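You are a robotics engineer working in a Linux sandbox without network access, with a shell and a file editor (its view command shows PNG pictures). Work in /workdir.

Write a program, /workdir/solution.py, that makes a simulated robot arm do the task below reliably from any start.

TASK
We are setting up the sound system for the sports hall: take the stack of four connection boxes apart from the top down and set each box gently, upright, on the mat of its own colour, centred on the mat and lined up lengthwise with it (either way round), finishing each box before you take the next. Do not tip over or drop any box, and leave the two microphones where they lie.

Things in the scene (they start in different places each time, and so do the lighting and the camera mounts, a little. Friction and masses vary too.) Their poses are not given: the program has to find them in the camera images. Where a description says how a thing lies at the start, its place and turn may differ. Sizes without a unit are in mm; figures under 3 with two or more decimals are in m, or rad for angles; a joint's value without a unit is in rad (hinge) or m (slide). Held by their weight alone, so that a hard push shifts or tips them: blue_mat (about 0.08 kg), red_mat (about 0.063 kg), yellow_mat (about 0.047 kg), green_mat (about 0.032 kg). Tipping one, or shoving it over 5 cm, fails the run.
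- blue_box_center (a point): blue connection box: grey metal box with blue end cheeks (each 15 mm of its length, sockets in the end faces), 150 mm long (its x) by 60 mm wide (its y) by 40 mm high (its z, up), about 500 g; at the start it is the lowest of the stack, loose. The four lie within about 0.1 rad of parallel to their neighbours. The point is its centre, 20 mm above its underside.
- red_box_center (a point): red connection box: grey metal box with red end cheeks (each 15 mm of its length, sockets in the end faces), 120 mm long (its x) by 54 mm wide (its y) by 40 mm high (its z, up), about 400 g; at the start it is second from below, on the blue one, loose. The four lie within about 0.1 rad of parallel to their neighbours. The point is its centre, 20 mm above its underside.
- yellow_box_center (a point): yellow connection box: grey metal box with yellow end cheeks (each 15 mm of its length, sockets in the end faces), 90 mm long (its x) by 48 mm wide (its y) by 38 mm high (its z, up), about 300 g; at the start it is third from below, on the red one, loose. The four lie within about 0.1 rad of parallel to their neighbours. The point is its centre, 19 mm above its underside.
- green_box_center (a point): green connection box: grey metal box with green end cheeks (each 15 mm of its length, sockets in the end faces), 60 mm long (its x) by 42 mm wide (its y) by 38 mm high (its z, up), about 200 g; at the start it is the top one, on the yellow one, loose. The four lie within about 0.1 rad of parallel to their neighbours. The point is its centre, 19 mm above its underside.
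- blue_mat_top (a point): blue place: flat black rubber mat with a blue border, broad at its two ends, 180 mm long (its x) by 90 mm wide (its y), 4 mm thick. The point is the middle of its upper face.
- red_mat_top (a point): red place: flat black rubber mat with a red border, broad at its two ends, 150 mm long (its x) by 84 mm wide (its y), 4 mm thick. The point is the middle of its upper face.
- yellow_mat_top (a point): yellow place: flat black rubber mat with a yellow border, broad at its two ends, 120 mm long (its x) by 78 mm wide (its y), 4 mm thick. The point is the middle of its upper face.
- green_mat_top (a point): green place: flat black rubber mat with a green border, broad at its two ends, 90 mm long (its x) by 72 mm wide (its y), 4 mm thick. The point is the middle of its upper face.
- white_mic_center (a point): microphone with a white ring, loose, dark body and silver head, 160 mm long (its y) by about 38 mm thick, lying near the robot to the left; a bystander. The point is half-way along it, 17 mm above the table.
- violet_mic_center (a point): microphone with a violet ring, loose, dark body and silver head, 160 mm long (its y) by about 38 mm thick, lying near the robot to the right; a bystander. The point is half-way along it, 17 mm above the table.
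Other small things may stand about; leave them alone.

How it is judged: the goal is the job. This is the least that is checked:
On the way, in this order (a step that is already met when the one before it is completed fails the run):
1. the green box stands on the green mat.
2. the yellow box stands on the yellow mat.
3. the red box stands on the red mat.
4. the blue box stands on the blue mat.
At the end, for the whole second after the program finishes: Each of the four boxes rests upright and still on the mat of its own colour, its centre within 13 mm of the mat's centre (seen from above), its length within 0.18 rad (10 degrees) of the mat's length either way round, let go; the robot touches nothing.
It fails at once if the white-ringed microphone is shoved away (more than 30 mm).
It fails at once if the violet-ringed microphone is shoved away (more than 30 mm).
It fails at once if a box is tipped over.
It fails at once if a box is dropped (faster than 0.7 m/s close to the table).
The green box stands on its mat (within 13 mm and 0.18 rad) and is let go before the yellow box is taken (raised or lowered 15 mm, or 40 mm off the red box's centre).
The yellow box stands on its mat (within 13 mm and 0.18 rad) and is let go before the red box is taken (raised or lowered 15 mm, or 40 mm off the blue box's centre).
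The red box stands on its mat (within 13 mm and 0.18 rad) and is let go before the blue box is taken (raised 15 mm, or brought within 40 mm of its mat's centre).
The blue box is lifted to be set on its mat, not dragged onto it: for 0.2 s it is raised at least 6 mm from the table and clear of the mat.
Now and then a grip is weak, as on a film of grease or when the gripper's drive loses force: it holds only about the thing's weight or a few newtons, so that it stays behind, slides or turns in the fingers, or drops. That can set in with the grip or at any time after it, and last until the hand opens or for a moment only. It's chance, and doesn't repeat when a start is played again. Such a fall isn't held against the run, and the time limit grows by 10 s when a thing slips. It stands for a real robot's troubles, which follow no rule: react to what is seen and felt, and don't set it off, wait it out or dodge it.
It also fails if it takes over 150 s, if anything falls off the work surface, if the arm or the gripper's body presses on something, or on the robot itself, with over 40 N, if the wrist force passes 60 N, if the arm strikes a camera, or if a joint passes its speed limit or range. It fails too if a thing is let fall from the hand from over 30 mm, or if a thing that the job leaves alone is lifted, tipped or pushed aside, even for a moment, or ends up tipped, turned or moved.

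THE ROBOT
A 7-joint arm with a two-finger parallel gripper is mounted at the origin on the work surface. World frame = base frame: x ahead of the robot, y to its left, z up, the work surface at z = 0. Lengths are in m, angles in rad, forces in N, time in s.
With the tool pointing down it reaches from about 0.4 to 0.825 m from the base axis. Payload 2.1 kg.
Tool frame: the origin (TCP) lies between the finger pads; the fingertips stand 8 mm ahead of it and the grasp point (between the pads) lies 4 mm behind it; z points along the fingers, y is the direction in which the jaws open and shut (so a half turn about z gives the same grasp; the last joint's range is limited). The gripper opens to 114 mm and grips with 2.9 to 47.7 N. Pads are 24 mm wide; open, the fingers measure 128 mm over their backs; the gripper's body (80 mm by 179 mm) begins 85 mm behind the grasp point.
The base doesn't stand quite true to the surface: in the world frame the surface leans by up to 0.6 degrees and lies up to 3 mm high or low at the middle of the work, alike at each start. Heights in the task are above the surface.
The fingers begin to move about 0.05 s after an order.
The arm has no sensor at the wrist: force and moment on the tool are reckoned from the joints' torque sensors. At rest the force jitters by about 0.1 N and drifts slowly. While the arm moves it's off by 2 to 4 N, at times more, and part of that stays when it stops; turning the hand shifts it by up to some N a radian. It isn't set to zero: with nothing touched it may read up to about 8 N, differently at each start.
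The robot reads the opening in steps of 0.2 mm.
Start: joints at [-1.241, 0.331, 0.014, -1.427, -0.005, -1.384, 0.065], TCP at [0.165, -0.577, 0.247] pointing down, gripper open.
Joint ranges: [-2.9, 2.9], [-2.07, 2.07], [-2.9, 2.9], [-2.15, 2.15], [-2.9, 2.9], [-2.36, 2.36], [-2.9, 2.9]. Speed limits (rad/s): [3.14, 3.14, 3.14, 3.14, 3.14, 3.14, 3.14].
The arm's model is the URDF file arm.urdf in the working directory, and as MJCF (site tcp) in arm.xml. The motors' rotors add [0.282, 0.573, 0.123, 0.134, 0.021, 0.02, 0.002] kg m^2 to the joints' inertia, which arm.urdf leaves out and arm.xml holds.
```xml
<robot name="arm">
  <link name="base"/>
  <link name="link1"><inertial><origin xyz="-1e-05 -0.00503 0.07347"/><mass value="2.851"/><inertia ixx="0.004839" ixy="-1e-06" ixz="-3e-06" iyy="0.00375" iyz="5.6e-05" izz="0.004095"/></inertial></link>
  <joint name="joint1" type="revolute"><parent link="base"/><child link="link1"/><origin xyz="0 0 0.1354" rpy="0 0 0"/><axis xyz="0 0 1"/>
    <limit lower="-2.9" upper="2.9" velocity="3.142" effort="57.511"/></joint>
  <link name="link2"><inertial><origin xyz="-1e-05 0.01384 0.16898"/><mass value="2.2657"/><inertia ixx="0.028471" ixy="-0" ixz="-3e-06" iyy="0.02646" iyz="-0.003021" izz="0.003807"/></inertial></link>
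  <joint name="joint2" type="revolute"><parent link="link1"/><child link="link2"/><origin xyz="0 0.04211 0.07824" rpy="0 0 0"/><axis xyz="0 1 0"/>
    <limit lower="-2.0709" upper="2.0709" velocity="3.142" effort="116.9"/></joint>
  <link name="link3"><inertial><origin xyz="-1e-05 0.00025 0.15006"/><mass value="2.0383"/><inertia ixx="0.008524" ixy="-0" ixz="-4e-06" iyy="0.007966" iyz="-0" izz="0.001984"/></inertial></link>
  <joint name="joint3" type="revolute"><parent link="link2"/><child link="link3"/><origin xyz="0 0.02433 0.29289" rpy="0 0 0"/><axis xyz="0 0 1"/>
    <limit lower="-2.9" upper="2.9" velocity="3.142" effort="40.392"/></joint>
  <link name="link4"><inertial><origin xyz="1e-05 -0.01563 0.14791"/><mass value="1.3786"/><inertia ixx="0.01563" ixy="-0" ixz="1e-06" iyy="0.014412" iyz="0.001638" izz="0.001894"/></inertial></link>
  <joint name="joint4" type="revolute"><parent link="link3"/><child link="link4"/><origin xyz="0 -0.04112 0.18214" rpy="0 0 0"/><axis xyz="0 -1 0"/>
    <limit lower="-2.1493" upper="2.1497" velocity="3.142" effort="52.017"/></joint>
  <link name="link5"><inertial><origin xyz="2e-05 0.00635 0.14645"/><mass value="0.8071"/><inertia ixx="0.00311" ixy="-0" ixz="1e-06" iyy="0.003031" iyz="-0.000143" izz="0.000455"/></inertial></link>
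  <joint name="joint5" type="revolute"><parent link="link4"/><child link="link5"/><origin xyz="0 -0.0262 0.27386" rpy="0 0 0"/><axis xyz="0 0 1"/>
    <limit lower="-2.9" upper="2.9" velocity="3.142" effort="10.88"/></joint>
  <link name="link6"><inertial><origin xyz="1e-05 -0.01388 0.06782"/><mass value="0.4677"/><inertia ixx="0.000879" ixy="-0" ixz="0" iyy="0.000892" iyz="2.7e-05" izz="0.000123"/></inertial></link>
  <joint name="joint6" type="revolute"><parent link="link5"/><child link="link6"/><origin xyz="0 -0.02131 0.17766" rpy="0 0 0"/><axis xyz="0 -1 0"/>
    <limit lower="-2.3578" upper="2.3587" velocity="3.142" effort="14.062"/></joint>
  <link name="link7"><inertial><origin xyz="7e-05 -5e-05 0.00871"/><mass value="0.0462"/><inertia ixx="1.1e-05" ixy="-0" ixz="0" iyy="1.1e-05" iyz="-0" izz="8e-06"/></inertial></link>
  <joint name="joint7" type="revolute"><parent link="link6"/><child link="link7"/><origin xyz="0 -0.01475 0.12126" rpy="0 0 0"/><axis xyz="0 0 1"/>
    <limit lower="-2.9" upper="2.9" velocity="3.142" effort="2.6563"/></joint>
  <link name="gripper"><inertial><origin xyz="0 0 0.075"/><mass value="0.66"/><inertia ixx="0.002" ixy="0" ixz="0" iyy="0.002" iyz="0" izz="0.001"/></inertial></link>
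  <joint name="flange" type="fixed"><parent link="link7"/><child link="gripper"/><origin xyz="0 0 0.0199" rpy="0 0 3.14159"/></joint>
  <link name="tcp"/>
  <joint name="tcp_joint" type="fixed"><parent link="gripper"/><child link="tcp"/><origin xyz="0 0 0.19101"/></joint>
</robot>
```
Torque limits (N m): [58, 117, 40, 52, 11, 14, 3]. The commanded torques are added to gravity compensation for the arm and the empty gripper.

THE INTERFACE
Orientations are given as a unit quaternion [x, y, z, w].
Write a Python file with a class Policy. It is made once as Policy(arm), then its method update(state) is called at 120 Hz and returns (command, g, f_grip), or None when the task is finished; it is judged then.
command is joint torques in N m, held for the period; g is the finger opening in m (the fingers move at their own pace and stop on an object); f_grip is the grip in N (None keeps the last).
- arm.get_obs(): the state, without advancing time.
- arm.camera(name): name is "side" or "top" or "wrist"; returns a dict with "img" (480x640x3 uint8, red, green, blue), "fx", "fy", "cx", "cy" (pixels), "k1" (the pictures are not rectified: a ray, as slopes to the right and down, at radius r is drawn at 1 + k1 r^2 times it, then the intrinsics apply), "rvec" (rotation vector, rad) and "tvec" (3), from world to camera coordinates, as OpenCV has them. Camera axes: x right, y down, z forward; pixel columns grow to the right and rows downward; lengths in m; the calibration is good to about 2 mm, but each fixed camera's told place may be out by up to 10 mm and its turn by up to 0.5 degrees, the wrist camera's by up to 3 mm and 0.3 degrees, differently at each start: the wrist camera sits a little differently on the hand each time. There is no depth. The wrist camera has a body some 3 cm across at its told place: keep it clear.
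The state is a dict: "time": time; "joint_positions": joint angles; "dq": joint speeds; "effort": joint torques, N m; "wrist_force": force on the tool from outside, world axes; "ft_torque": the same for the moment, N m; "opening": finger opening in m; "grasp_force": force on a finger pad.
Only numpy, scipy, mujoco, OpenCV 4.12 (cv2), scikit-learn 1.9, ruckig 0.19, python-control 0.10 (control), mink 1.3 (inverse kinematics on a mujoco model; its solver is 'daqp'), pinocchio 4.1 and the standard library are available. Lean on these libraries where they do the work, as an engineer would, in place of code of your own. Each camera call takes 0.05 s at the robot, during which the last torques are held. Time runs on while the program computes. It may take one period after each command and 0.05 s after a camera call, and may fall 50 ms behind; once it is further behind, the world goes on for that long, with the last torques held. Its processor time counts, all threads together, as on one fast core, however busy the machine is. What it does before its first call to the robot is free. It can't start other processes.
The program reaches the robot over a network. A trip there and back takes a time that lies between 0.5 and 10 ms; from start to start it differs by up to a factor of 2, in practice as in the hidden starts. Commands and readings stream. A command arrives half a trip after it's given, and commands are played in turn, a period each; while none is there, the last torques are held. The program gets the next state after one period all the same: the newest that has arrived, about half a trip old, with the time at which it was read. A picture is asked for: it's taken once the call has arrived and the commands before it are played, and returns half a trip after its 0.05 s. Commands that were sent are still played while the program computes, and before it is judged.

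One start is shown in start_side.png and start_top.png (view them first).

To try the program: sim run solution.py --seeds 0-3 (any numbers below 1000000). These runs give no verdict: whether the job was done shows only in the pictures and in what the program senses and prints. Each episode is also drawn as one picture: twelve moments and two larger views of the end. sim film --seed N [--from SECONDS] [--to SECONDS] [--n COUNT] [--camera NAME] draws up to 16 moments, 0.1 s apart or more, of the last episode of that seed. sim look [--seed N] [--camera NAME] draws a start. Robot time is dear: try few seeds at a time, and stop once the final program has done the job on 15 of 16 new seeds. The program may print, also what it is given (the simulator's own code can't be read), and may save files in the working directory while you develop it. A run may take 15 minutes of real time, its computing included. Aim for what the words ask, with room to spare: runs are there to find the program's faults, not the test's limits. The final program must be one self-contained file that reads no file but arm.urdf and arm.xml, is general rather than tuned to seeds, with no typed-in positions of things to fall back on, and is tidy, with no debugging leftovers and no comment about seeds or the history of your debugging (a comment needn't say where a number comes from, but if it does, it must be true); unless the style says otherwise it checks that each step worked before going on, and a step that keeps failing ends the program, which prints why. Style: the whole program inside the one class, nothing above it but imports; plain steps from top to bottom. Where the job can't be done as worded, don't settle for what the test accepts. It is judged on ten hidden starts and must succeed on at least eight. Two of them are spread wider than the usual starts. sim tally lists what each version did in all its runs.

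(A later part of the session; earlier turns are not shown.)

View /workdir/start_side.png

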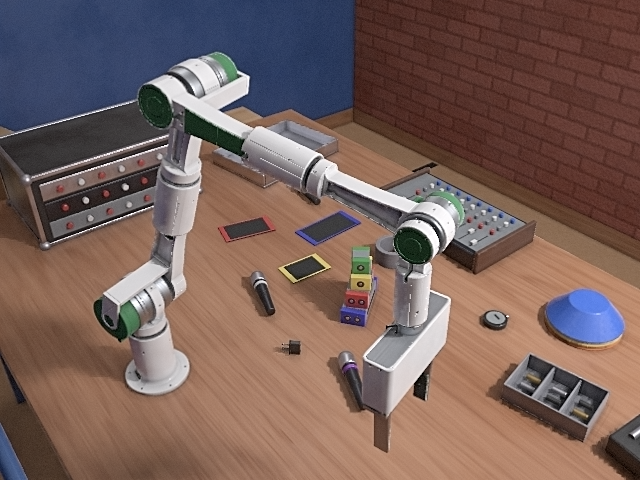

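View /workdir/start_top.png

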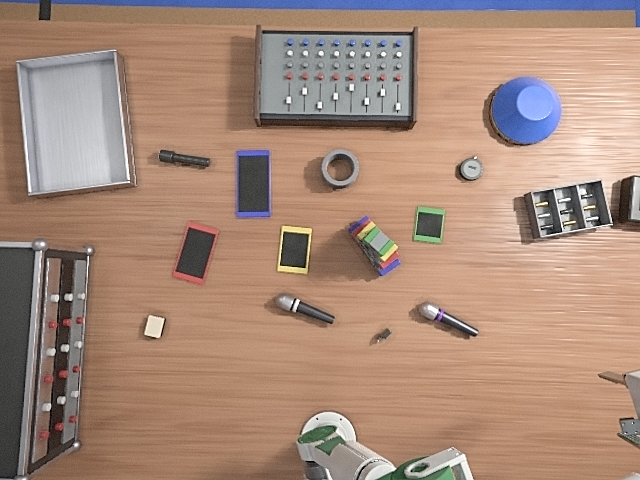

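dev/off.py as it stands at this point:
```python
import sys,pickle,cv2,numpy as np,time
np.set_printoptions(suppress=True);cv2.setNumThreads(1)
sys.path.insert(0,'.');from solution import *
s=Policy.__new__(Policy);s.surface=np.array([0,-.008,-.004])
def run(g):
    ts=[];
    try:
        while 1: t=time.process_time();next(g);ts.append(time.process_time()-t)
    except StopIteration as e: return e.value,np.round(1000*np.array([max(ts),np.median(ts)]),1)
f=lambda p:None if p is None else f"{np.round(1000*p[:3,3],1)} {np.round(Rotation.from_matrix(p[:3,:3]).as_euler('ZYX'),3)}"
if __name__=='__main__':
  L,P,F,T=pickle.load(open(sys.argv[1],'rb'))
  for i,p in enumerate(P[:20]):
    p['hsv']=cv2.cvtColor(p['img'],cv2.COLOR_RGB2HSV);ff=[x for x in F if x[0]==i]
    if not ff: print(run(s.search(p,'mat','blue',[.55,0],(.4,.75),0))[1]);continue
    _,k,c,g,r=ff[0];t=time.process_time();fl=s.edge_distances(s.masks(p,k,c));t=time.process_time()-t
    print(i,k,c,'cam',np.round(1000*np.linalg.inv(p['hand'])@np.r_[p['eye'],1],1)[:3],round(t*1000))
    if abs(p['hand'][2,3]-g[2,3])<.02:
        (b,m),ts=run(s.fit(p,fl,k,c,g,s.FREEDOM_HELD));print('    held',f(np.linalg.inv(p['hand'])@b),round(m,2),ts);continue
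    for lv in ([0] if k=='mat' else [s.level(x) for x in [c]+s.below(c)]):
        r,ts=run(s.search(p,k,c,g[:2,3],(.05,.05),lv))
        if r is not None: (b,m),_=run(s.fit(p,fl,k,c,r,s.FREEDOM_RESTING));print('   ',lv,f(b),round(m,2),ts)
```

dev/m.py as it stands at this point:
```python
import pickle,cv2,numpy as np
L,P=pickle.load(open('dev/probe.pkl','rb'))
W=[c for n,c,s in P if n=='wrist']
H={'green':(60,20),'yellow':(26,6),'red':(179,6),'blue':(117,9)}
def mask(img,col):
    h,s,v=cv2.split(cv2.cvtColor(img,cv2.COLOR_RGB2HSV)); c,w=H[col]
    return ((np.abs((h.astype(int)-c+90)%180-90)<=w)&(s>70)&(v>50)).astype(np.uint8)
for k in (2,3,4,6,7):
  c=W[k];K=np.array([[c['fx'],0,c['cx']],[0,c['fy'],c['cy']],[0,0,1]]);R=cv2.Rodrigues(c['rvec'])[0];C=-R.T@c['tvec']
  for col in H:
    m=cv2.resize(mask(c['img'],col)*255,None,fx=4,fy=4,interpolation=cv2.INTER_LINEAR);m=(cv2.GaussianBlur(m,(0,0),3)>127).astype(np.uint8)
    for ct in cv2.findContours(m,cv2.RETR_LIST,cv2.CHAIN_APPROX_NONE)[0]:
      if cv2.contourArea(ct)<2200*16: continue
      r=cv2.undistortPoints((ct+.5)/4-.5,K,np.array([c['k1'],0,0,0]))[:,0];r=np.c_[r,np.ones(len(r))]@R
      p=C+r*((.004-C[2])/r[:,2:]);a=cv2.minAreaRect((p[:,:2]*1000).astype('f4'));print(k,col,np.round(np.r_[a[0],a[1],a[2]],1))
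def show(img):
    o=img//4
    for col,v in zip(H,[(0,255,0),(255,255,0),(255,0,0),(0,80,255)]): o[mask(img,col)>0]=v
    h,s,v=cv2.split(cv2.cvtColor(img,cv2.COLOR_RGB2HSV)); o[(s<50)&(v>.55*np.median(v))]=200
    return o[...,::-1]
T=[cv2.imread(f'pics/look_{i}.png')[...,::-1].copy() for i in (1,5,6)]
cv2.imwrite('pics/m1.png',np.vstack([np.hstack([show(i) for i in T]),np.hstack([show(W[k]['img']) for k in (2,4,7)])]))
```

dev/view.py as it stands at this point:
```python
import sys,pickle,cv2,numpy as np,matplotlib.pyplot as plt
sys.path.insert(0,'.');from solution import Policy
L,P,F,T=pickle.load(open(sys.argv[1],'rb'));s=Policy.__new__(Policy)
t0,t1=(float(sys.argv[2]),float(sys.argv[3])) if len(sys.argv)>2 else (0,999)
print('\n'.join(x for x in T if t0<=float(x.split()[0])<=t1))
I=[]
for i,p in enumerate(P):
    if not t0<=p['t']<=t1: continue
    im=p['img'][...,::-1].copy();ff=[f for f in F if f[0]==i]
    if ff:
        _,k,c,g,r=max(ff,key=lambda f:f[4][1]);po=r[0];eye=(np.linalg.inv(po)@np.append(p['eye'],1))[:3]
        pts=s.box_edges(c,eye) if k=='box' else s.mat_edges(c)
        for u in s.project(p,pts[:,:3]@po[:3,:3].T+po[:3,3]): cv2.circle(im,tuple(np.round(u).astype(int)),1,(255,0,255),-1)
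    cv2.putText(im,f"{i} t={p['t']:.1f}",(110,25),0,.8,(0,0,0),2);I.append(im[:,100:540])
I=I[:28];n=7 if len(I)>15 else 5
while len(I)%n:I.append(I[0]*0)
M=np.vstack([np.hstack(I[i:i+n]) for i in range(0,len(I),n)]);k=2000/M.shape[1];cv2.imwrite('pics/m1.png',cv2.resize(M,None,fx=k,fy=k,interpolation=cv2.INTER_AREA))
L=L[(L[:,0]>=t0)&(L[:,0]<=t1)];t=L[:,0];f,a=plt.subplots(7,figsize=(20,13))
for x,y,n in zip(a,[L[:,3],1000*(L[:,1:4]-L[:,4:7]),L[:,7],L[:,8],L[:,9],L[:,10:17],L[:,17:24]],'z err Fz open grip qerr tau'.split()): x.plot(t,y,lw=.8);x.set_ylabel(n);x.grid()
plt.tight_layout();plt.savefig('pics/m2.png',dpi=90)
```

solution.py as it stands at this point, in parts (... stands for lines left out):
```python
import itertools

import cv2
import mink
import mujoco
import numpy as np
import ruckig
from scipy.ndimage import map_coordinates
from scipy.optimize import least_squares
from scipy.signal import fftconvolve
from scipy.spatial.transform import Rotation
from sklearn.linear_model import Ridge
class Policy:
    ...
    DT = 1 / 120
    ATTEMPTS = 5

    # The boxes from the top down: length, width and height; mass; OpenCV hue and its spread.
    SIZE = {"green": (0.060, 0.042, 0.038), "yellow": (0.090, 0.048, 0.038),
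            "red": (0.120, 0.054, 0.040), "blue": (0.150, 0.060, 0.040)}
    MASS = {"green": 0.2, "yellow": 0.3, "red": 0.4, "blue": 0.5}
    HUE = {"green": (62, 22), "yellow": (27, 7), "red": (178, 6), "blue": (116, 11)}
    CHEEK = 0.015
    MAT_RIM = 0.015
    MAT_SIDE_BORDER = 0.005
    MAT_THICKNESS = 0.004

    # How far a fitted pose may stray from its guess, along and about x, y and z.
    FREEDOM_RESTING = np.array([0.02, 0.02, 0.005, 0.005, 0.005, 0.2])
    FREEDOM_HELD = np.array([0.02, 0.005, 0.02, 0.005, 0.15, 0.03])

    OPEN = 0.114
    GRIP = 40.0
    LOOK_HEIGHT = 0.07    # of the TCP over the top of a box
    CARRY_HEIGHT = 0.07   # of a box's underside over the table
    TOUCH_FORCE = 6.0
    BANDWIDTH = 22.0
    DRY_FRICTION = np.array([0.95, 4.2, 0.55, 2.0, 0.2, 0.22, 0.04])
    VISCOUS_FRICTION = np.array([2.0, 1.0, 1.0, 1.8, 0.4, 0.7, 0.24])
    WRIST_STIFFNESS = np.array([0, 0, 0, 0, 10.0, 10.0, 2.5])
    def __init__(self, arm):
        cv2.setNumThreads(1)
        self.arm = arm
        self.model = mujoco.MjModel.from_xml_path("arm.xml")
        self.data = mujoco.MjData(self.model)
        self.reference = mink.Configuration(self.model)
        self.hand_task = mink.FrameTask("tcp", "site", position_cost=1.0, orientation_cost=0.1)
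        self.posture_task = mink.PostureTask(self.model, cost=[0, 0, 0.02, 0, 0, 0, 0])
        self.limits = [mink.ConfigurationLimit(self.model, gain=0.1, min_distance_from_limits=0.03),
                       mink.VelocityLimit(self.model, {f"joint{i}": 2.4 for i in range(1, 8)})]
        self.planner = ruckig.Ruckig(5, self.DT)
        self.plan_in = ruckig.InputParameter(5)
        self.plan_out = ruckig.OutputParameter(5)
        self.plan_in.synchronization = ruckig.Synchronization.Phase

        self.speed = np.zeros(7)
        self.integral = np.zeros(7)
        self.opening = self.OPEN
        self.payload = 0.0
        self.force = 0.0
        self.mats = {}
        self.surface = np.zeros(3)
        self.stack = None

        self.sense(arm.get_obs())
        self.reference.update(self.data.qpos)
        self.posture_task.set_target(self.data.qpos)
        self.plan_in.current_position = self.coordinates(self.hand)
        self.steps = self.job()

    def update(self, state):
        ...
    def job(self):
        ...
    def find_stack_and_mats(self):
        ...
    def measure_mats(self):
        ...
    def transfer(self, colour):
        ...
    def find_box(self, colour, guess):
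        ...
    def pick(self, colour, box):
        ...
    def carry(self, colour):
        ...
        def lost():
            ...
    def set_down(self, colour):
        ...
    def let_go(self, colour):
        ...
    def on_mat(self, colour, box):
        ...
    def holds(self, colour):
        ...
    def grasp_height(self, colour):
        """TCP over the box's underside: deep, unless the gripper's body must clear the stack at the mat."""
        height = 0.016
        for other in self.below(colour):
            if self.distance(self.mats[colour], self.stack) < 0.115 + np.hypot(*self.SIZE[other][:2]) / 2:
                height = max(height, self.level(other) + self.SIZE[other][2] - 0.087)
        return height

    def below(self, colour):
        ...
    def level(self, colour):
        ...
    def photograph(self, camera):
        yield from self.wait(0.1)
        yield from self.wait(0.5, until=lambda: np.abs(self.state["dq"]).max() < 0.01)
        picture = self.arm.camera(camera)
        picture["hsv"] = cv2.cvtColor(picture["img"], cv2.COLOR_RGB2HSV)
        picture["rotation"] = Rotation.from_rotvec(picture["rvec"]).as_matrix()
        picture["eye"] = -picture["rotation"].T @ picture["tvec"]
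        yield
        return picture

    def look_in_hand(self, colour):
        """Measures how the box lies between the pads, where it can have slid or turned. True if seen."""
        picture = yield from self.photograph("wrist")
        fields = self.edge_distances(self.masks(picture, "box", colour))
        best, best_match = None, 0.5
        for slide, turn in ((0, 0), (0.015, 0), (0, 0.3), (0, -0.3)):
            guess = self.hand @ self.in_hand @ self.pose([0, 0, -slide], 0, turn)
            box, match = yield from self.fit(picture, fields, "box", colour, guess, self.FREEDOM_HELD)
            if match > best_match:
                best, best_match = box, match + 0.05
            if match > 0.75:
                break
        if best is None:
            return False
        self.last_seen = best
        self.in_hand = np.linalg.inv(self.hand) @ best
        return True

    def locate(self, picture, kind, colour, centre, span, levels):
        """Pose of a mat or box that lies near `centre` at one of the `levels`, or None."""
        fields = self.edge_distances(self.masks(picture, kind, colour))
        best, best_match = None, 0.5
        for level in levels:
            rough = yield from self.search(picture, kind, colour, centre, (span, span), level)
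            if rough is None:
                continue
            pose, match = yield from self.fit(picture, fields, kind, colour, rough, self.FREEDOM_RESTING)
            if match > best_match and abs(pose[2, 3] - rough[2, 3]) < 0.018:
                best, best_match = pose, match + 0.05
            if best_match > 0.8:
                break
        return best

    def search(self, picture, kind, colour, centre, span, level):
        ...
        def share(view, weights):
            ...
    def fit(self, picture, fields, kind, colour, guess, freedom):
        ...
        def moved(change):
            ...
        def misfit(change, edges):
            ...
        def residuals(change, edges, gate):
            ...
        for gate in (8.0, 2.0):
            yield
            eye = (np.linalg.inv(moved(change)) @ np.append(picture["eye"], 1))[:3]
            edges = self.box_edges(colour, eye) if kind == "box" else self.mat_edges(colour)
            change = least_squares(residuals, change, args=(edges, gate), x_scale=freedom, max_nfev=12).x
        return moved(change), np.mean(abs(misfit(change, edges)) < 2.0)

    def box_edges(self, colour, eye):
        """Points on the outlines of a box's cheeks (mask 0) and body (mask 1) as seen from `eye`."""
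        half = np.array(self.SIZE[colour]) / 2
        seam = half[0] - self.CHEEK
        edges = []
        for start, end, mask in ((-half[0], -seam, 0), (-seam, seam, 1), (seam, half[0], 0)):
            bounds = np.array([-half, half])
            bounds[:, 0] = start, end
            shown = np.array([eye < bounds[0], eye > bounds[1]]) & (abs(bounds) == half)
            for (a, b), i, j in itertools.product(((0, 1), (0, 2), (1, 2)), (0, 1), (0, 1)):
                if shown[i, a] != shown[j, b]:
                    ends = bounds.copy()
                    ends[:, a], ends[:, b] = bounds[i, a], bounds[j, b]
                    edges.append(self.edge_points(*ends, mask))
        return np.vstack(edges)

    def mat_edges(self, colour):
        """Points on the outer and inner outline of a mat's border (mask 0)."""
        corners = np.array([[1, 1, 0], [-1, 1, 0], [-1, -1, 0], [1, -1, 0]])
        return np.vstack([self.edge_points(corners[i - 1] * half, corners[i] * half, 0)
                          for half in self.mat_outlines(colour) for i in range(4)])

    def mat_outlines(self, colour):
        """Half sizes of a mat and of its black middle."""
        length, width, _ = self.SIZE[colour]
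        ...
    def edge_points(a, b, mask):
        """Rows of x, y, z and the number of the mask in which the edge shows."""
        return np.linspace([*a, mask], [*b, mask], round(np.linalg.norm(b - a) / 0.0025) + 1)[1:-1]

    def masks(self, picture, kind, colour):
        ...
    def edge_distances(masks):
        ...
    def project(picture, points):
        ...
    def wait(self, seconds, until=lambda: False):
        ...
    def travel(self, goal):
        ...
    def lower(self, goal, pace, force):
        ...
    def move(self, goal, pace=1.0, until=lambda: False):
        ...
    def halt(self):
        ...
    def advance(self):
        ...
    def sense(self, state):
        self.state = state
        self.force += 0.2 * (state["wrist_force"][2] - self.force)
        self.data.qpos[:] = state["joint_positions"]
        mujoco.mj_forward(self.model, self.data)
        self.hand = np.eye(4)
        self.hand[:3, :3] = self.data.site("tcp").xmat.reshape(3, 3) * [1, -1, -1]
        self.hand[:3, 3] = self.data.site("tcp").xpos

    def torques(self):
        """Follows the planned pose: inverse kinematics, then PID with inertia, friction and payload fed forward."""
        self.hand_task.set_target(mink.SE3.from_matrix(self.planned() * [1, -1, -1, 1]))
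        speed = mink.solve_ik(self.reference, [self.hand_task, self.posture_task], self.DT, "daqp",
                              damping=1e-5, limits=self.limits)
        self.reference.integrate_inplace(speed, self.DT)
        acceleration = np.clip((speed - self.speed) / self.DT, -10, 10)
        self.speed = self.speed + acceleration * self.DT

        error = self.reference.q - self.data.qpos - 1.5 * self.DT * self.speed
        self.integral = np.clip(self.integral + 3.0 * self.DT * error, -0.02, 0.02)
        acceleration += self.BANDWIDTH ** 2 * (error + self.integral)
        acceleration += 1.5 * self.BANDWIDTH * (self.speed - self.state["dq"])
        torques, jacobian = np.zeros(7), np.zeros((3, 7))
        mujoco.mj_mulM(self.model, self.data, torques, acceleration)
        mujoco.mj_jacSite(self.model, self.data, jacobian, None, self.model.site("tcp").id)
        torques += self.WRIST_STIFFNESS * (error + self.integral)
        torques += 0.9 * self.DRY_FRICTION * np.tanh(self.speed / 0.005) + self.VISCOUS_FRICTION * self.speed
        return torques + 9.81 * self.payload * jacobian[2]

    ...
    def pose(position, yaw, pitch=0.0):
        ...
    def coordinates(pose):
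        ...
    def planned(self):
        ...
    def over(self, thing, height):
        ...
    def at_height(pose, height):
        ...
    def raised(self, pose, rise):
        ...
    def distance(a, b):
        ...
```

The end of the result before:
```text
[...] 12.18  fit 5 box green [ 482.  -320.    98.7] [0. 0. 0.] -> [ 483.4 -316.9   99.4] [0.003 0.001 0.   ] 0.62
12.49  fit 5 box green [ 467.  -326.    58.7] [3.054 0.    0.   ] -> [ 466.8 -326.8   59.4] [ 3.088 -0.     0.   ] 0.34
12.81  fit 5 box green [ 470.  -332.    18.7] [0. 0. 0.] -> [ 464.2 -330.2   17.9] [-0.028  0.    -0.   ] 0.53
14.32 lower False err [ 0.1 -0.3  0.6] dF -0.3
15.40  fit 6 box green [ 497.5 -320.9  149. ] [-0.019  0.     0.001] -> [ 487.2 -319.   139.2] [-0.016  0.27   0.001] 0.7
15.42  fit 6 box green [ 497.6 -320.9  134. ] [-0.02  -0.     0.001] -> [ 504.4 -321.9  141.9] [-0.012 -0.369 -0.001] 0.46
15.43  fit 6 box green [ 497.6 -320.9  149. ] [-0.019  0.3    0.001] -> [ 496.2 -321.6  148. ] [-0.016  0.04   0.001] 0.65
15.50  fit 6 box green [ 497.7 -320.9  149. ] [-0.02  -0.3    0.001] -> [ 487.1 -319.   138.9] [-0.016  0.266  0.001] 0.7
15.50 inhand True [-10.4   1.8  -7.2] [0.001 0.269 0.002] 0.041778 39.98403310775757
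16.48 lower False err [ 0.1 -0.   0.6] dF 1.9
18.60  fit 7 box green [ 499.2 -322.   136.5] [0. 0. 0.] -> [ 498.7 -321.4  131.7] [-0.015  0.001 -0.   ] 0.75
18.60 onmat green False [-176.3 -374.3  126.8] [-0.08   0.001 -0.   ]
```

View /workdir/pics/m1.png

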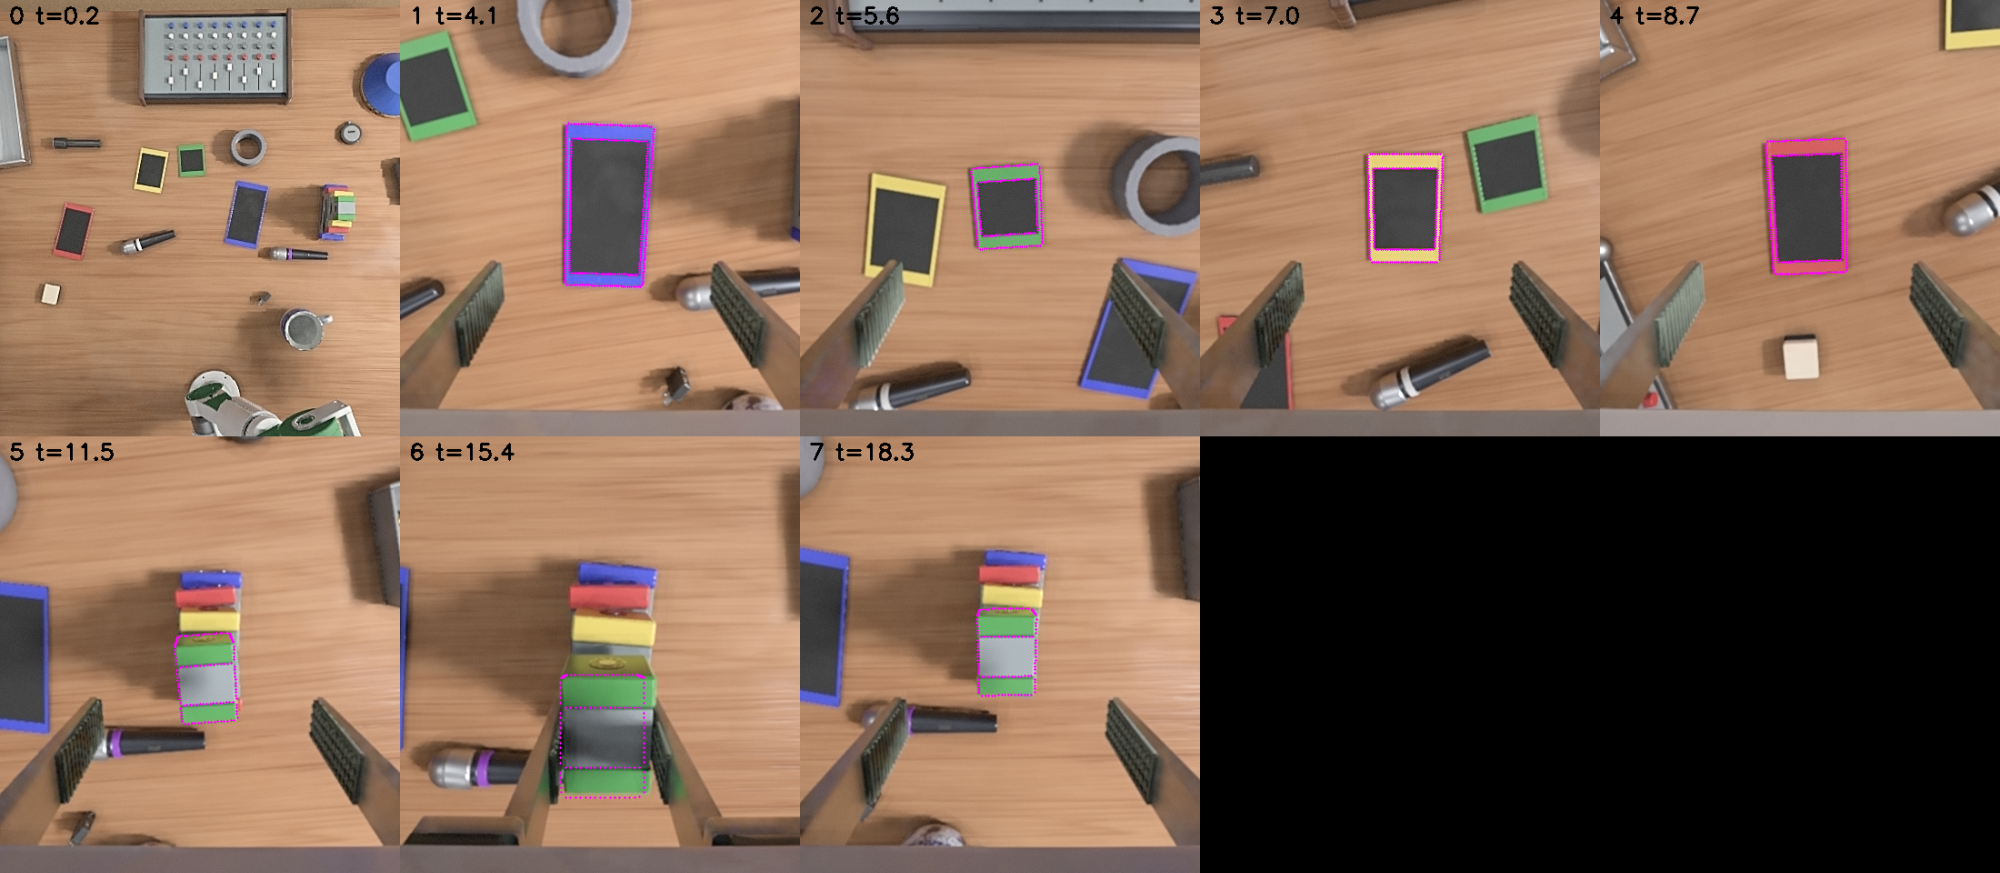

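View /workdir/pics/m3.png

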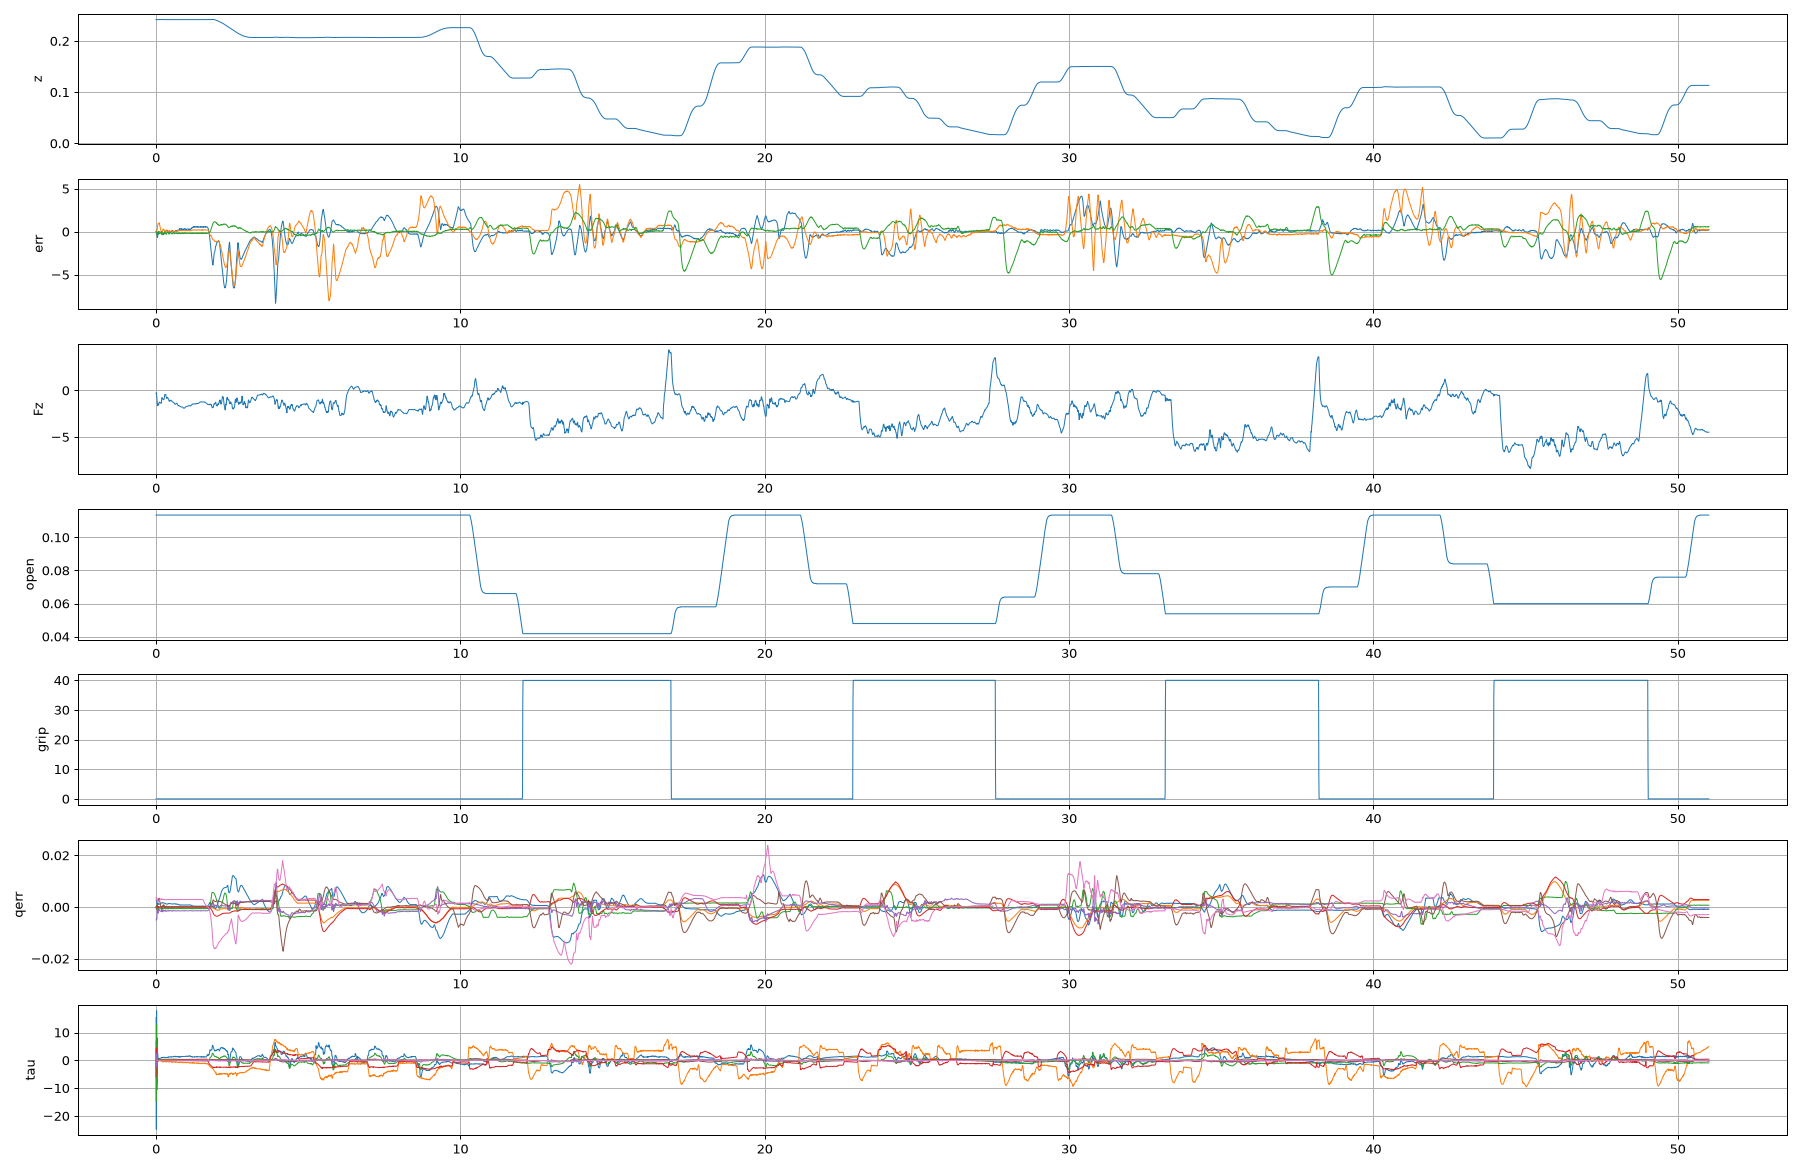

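```bash
cd /workdir; python3 -c "
import pickle,numpy as np,matplotlib.pyplot as plt
from scipy.ndimage import gaussian_filter1d as g
L,P=pickle.load(open('dev/probe.pkl','rb'));L=np.array(L);L=L[np.r_[True,np.diff(L[:,0])>0]];t=L[:,0]
for j in range(7):
  v=g(np.gradient(L[:,8+j],t),2);d=g(L[:,22+j],2);a=np.gradient(d,t);print(j,np.linalg.lstsq(np.c_[d,a],v,rcond=None)[0],np.std(np.diff(L[-100:-20,8+j])))
L=pickle.load(open('dev/s4.pkl','rb'))[0]
f,ax=plt.subplots(7,4,figsize=(20,14))
for k,(a,b) in enumerate([(3.3,6.5),(29.5,32)]):
  w=(L[:,0]>a)&(L[:,0]<b)
  for j in range(7): ax[j,2*k].plot(L[w,0],1000*L[w,10+j],'.-',ms=3);ax[j,2*k+1].plot(L[w,0],L[w,17+j])
plt.tight_layout();plt.savefig('pics/m2.png',dpi=90)"
```

View /workdir/pics/m2.png

```text
0 [ 1.02222962e+00 -2.57902762e-04] 3.283683350296315e-05
1 [1.01276922e+00 7.87795254e-04] 3.5281619993904994e-05
2 [0.91609167 0.01039356] 3.3225607451350656e-05
3 [1.02523371 0.00136347] 3.0988058322371274e-05
4 [1.10530295 0.00712404] 3.166827305018187e-05
5 [ 1.09369444 -0.00144585] 3.3619287181922724e-05
6 [ 1.22755676 -0.00391085] 3.273233280639421e-05
```

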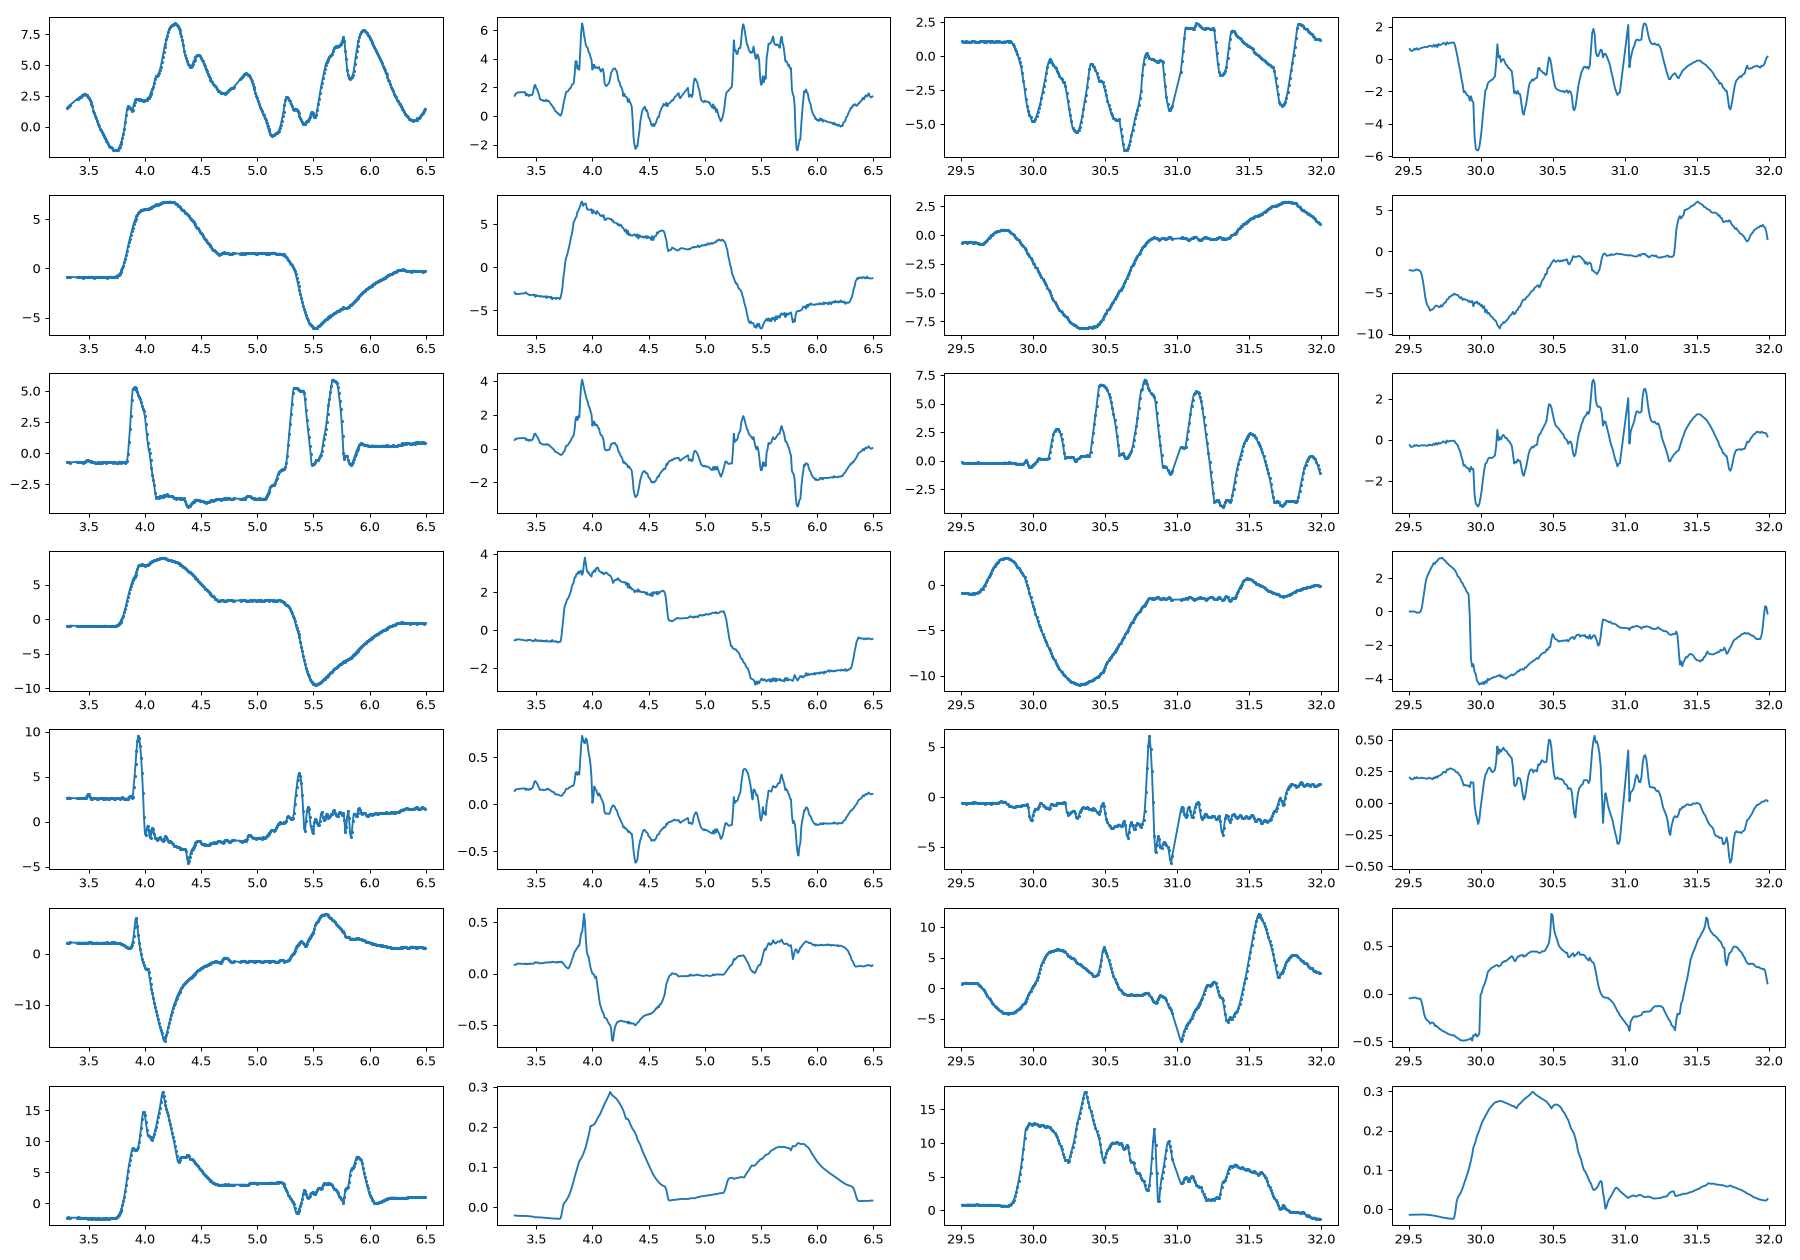

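```bash
cd /workdir; cat dev/edh.py - > dev/ed3.py <<'E'
B("    def box_edges","    def mat_edges",'''    def box_edges(self, colour, eye):
        """Points on the outlines of the cheeks (mask 0) and the body (mask 1) on a box's upper face.

        Edges towards a side or end face that shows from `eye` are left out: the colour goes on there.
        """
        x, y, z = np.array(self.SIZE[colour]) / 2
        seam, body = x - self.CHEEK, y - self.BODY_INSET
        edges = []
        for sign in (-1, 1):
            edges.append(self.edge_points([sign * seam, -y, z], [sign * seam, y, z], 0))
            edges.append(self.edge_points([sign * seam, -body, z], [sign * seam, body, z], 1))
            if sign * eye[0] < x:
                edges.append(self.edge_points([sign * x, -y, z], [sign * x, y, z], 0))
            if sign * eye[1] < y:
                edges.append(self.edge_points([-x, sign * y, z], [-seam, sign * y, z], 0))
                edges.append(self.edge_points([-seam, sign * body, z], [seam, sign * body, z], 1))
                edges.append(self.edge_points([seam, sign * y, z], [x, sign * y, z], 0))
        return np.vstack(edges)

''')
R("round(np.linalg.norm(b - a) / 0.0025)","round(math.dist(a, b) / (0.004 if mask else 0.002))")
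R("import itertools","import math")
R("    CHEEK = 0.015\n","    CHEEK = 0.015\n    BODY_INSET = 0.001\n")
R('''        self.state = state
''','''        # The gears have play, so the links' speeds differ from the motors'; both are damped.
        elapsed = state["time"] - self.state["time"]
        if elapsed > 0:
            self.link_speed = (state["joint_positions"] - self.data.qpos) / elapsed
        self.state = state
''')
R('''        self.sense(arm.get_obs())
''','''        self.state = arm.get_obs()
        self.sense(self.state)
''')
R("        self.integral = np.zeros(7)\n","        self.link_speed = np.zeros(7)\n        self.integral = np.zeros(7)\n")
R('(self.speed - self.state["dq"])','(self.speed - (self.state["dq"] + self.link_speed) / 2)')
R('np.abs(self.state["dq"]).max() < 0.01','np.abs(self.link_speed).max() < 0.012')
R("        height = 0.016\n","        height = 0.019\n")
R("damping=1e-5","damping=1e-4")
R("np.clip((speed - self.speed) / self.DT, -10, 10)","np.clip((speed - self.speed) / self.DT, -6, 6)")
B("        best, best_match = None, 0.5\n        for slide","        self.last_seen = best",'''        best, best_match = None, 0.35
        for slide, turn in ((0, 0), (0.015, 0), (0, 0.3), (0, -0.3)):
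            guess = self.hand @ self.in_hand @ self.pose([0, 0, -slide], 0, turn)
            box, match = yield from self.fit(picture, fields, "box", colour, guess, self.FREEDOM_HELD)
            if match > best_match:
                best, best_match = box, match + 0.1
            if best_match > 0.85:
                break
        if best is None:
            return False
''')
open('solution.py','w').write(s)
E
python3 dev/ed3.py; for f in dev/run_1038.pkl dev/run_54702.pkl dev/s4.pkl dev/first.pkl; do python3 dev/off.py $f | sed -n '10,$p' | sed 's/cam.*//; s/\[[^[]*\]$//' | tr -d '\n' | sed 's/\([0-9]* box\)/\n\1/g'; echo; done
```

```text

5 box green     0.118 [ 498.5 -320.3  133.9] [-0.019 -0.     0.   ] 0.94     0.08 [ 483.8 -317.1  100.3] [-0.014  0.    -0.   ] 0.58     0.04 [ 466.6 -313.    58.3] [ 3.123 -0.     0.   ] 0.42     0 [ 464.1 -328.9   17.3] [-0.024 -0.     0.   ] 0.48 
6 box green     held [ 1.1 -0.5  4.4] [-0.001 -0.001  0.002] 0.92 
7 box green     0.118 [ 499.2 -320.9  132.8] [-0.016 -0.    -0.   ] 0.94     0.08 [ 487.4 -318.7   99.7] [-0.015  0.    -0.   ] 0.58     0.04 [ 473.8 -327.6   58.7] [ 0.003  0.    -0.   ] 0.35     0 [ 460.3 -335.2   17.7] [-0.092  0.     0.   ] 0.4 

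5 box green     0.118 [440.3 388.2 129.7] [2.106 0.    0.   ] 0.89     0.08 [451.2 375.9  94.6] [2.107 0.    0.   ] 0.53     0.04 [452.6 356.   52.9] [ 2.107  0.    -0.   ] 0.34 
6 box green     held [-0.   2.5  2.2] [-0.002  0.012  0.001] 0.88 
7 box green     0.118 [438.2 387.8 129.9] [ 2.105 -0.     0.   ] 0.9     0.08 [448.  378.4  94.8] [2.107 0.    0.   ] 0.57     0.04 [459.1 368.3  52.6] [ 2.102  0.    -0.   ] 0.41 

5 box green     0.118 [450.4 -15.  132.1] [ 2.327  0.    -0.   ] 0.99     0.08 [443.   -4.3  98.2] [ 2.315 -0.     0.   ] 0.53     0.04 [424.9  -0.8  55.9] [ 2.328 -0.     0.   ] 0.4     0 [421.   -3.7  14. ] [2.347 0.    0.   ] 0.54 
6 box green     held [0.7 0.1 3.3] [-0.    -0.006 -0.001] 0.87 
7 box green     held [ 0.7 -1.2  4.5] [-0.007 -0.016 -0.   ] 0.9 
8 box green     0.08 [ 531.6 -318.5   92.3] [ 0.008 -0.     0.   ] 0.45     0.04 [ 518.8 -317.4   54. ] [-0.063 -0.     0.   ] 0.61     0 [ 507.9 -315.4   21.7] [ 3.087 -0.     0.   ] 0.92 
9 box yellow     0.08 [453.8 -14.2  96.4] [ 2.373  0.001 -0.   ] 0.95     0.04 [452.4 -11.8  89.3] [ 2.378 -0.002  0.   ] 0.85     0 [434.7  17.9  15.2] [ 2.388 -0.     0.   ] 0.39 
10 box yellow     held [ 0.9 -0.   3.9] [ 0.004 -0.015 -0.   ] 0.93 
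11 box yellow     held [1.1 0.2 4.8] [-0.001 -0.034 -0.   ] 0.9 
12 box yellow     0.08 [664.4  73.4  89.7] [-0.01 -0.    0.  ] 0.28     0.04 [636.1  73.3  25.6] [-0.005 -0.003 -0.   ] 0.93     0 [633.7  73.2  19.3] [-0.007 -0.    -0.   ] 0.92 
13 box red     0.04 [455.1 -17.   56. ] [ 2.37   0.001 -0.   ] 0.97     0 [454.5 -16.4  53.5] [ 2.37  -0.002 -0.   ] 0.92 
14 box red     held [0.2 0.1 5.2] [ 0.001  0.004 -0.001] 0.7 
15 box red     held [ 0.  -0.1  5. ] [-0.001  0.002 -0.   ] 0.71 
16 box red     0.04 [556.3 248.7  43.8] [-0.156 -0.001  0.   ] 0.51     0 [543.8 252.7  18. ] [2.987 0.001 0.   ] 0.95 
17 box blue     0 [453.4 -15.6  15.4] [2.37  0.001 0.   ] 0.92 
18 box blue     held [-0.3  0.   7.7] [-0.001  0.069 -0.001] 0.43 
19 box blue     held [0.6 1.  5.6] [ 0.006  0.    -0.001] 0.43 

5 box green     0.118 [471.9 108.2 133.6] [ 2.536  0.    -0.   ] 1.0     0.08 [456.5 114.   96.8] [ 2.533 -0.    -0.   ] 0.58     0.04 [440.1 120.1  55. ] [ 2.536 -0.    -0.   ] 0.4 
6 box green     held [ 0.2 -0.2  8. ] [ 0.011 -0.007 -0.002] 0.88 
7 box green     held [-1.5 -1.6  7.6] [ 0.013  0.003 -0.003] 0.7 
8 box green     0.08 [ 555.3 -135.9   90.4] [-0.18 -0.    0.  ] 0.41     0.04 [ 541.8 -138.7   52.4] [-0.163 -0.    -0.   ] 0.63     0 [ 532.7 -136.3   22.1] [ 2.98 -0.    0.  ] 0.75 
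9 box green     0.08 [ 560.3 -138.7   94.8] [-0.158 -0.     0.   ] 0.41     0.04 [ 542.9 -137.8   49. ] [-0.171 -0.001  0.   ] 0.65     0 [ 532.8 -136.3   22.1] [ 2.985 -0.     0.   ] 0.92 
10 box yellow     0.08 [472.3 108.7  98.1] [ 2.485  0.    -0.   ] 0.97     0.04 [470.6 110.1  92.1] [ 2.487 -0.002 -0.   ] 0.93     0 [446.8 136.4  14.2] [ 2.479 -0.    -0.   ] 0.38 
11 box yellow     held [ 2.2 -0.6  6.8] [ 0.    -0.003 -0.003] 0.94 
12 box yellow     held [ 2.3 -3.   8.2] [-0.002 -0.027 -0.004] 0.92 
13 box yellow     0.04 [ 510.1 -323.3   28.8] [ 2.907  0.002 -0.   ] 0.93     0 [ 508.5 -322.9   24.1] [ 2.905  0.    -0.   ] 0.92 
14 box yellow     0.08 [ 539.9 -330.4   94.5] [-0.187 -0.    -0.   ] 0.34     0.04 [ 511.4 -323.4   31.4] [-0.235 -0.002  0.   ] 0.93     0 [ 508.3 -322.8   23.5] [ 2.902 -0.     0.   ] 0.93 
15 box red     0.04 [468.4 108.4  58.3] [ 2.456  0.    -0.   ] 1.0     0 [459.9 107.3  18.2] [ 2.461 -0.    -0.   ] 0.54 
16 box red     held [ 1.2 -1.   6.2] [ 0.    -0.001 -0.002] 0.95 
17 box red     held [ 1.1 -1.7  5.9] [ 0.001 -0.001 -0.003] 0.88 
18 box red     0.04 [626.7 194.4  55. ] [ 0.051 -0.     0.   ] 0.41     0 [607.1 190.1  22.2] [ 0.115 -0.    -0.   ] 0.98 
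19 box red     0.04 [632.  189.8  63.1] [0.115 0.001 0.   ] 0.46     0 [607.  190.2  22. ] [ 0.117 -0.     0.   ] 0.97
```

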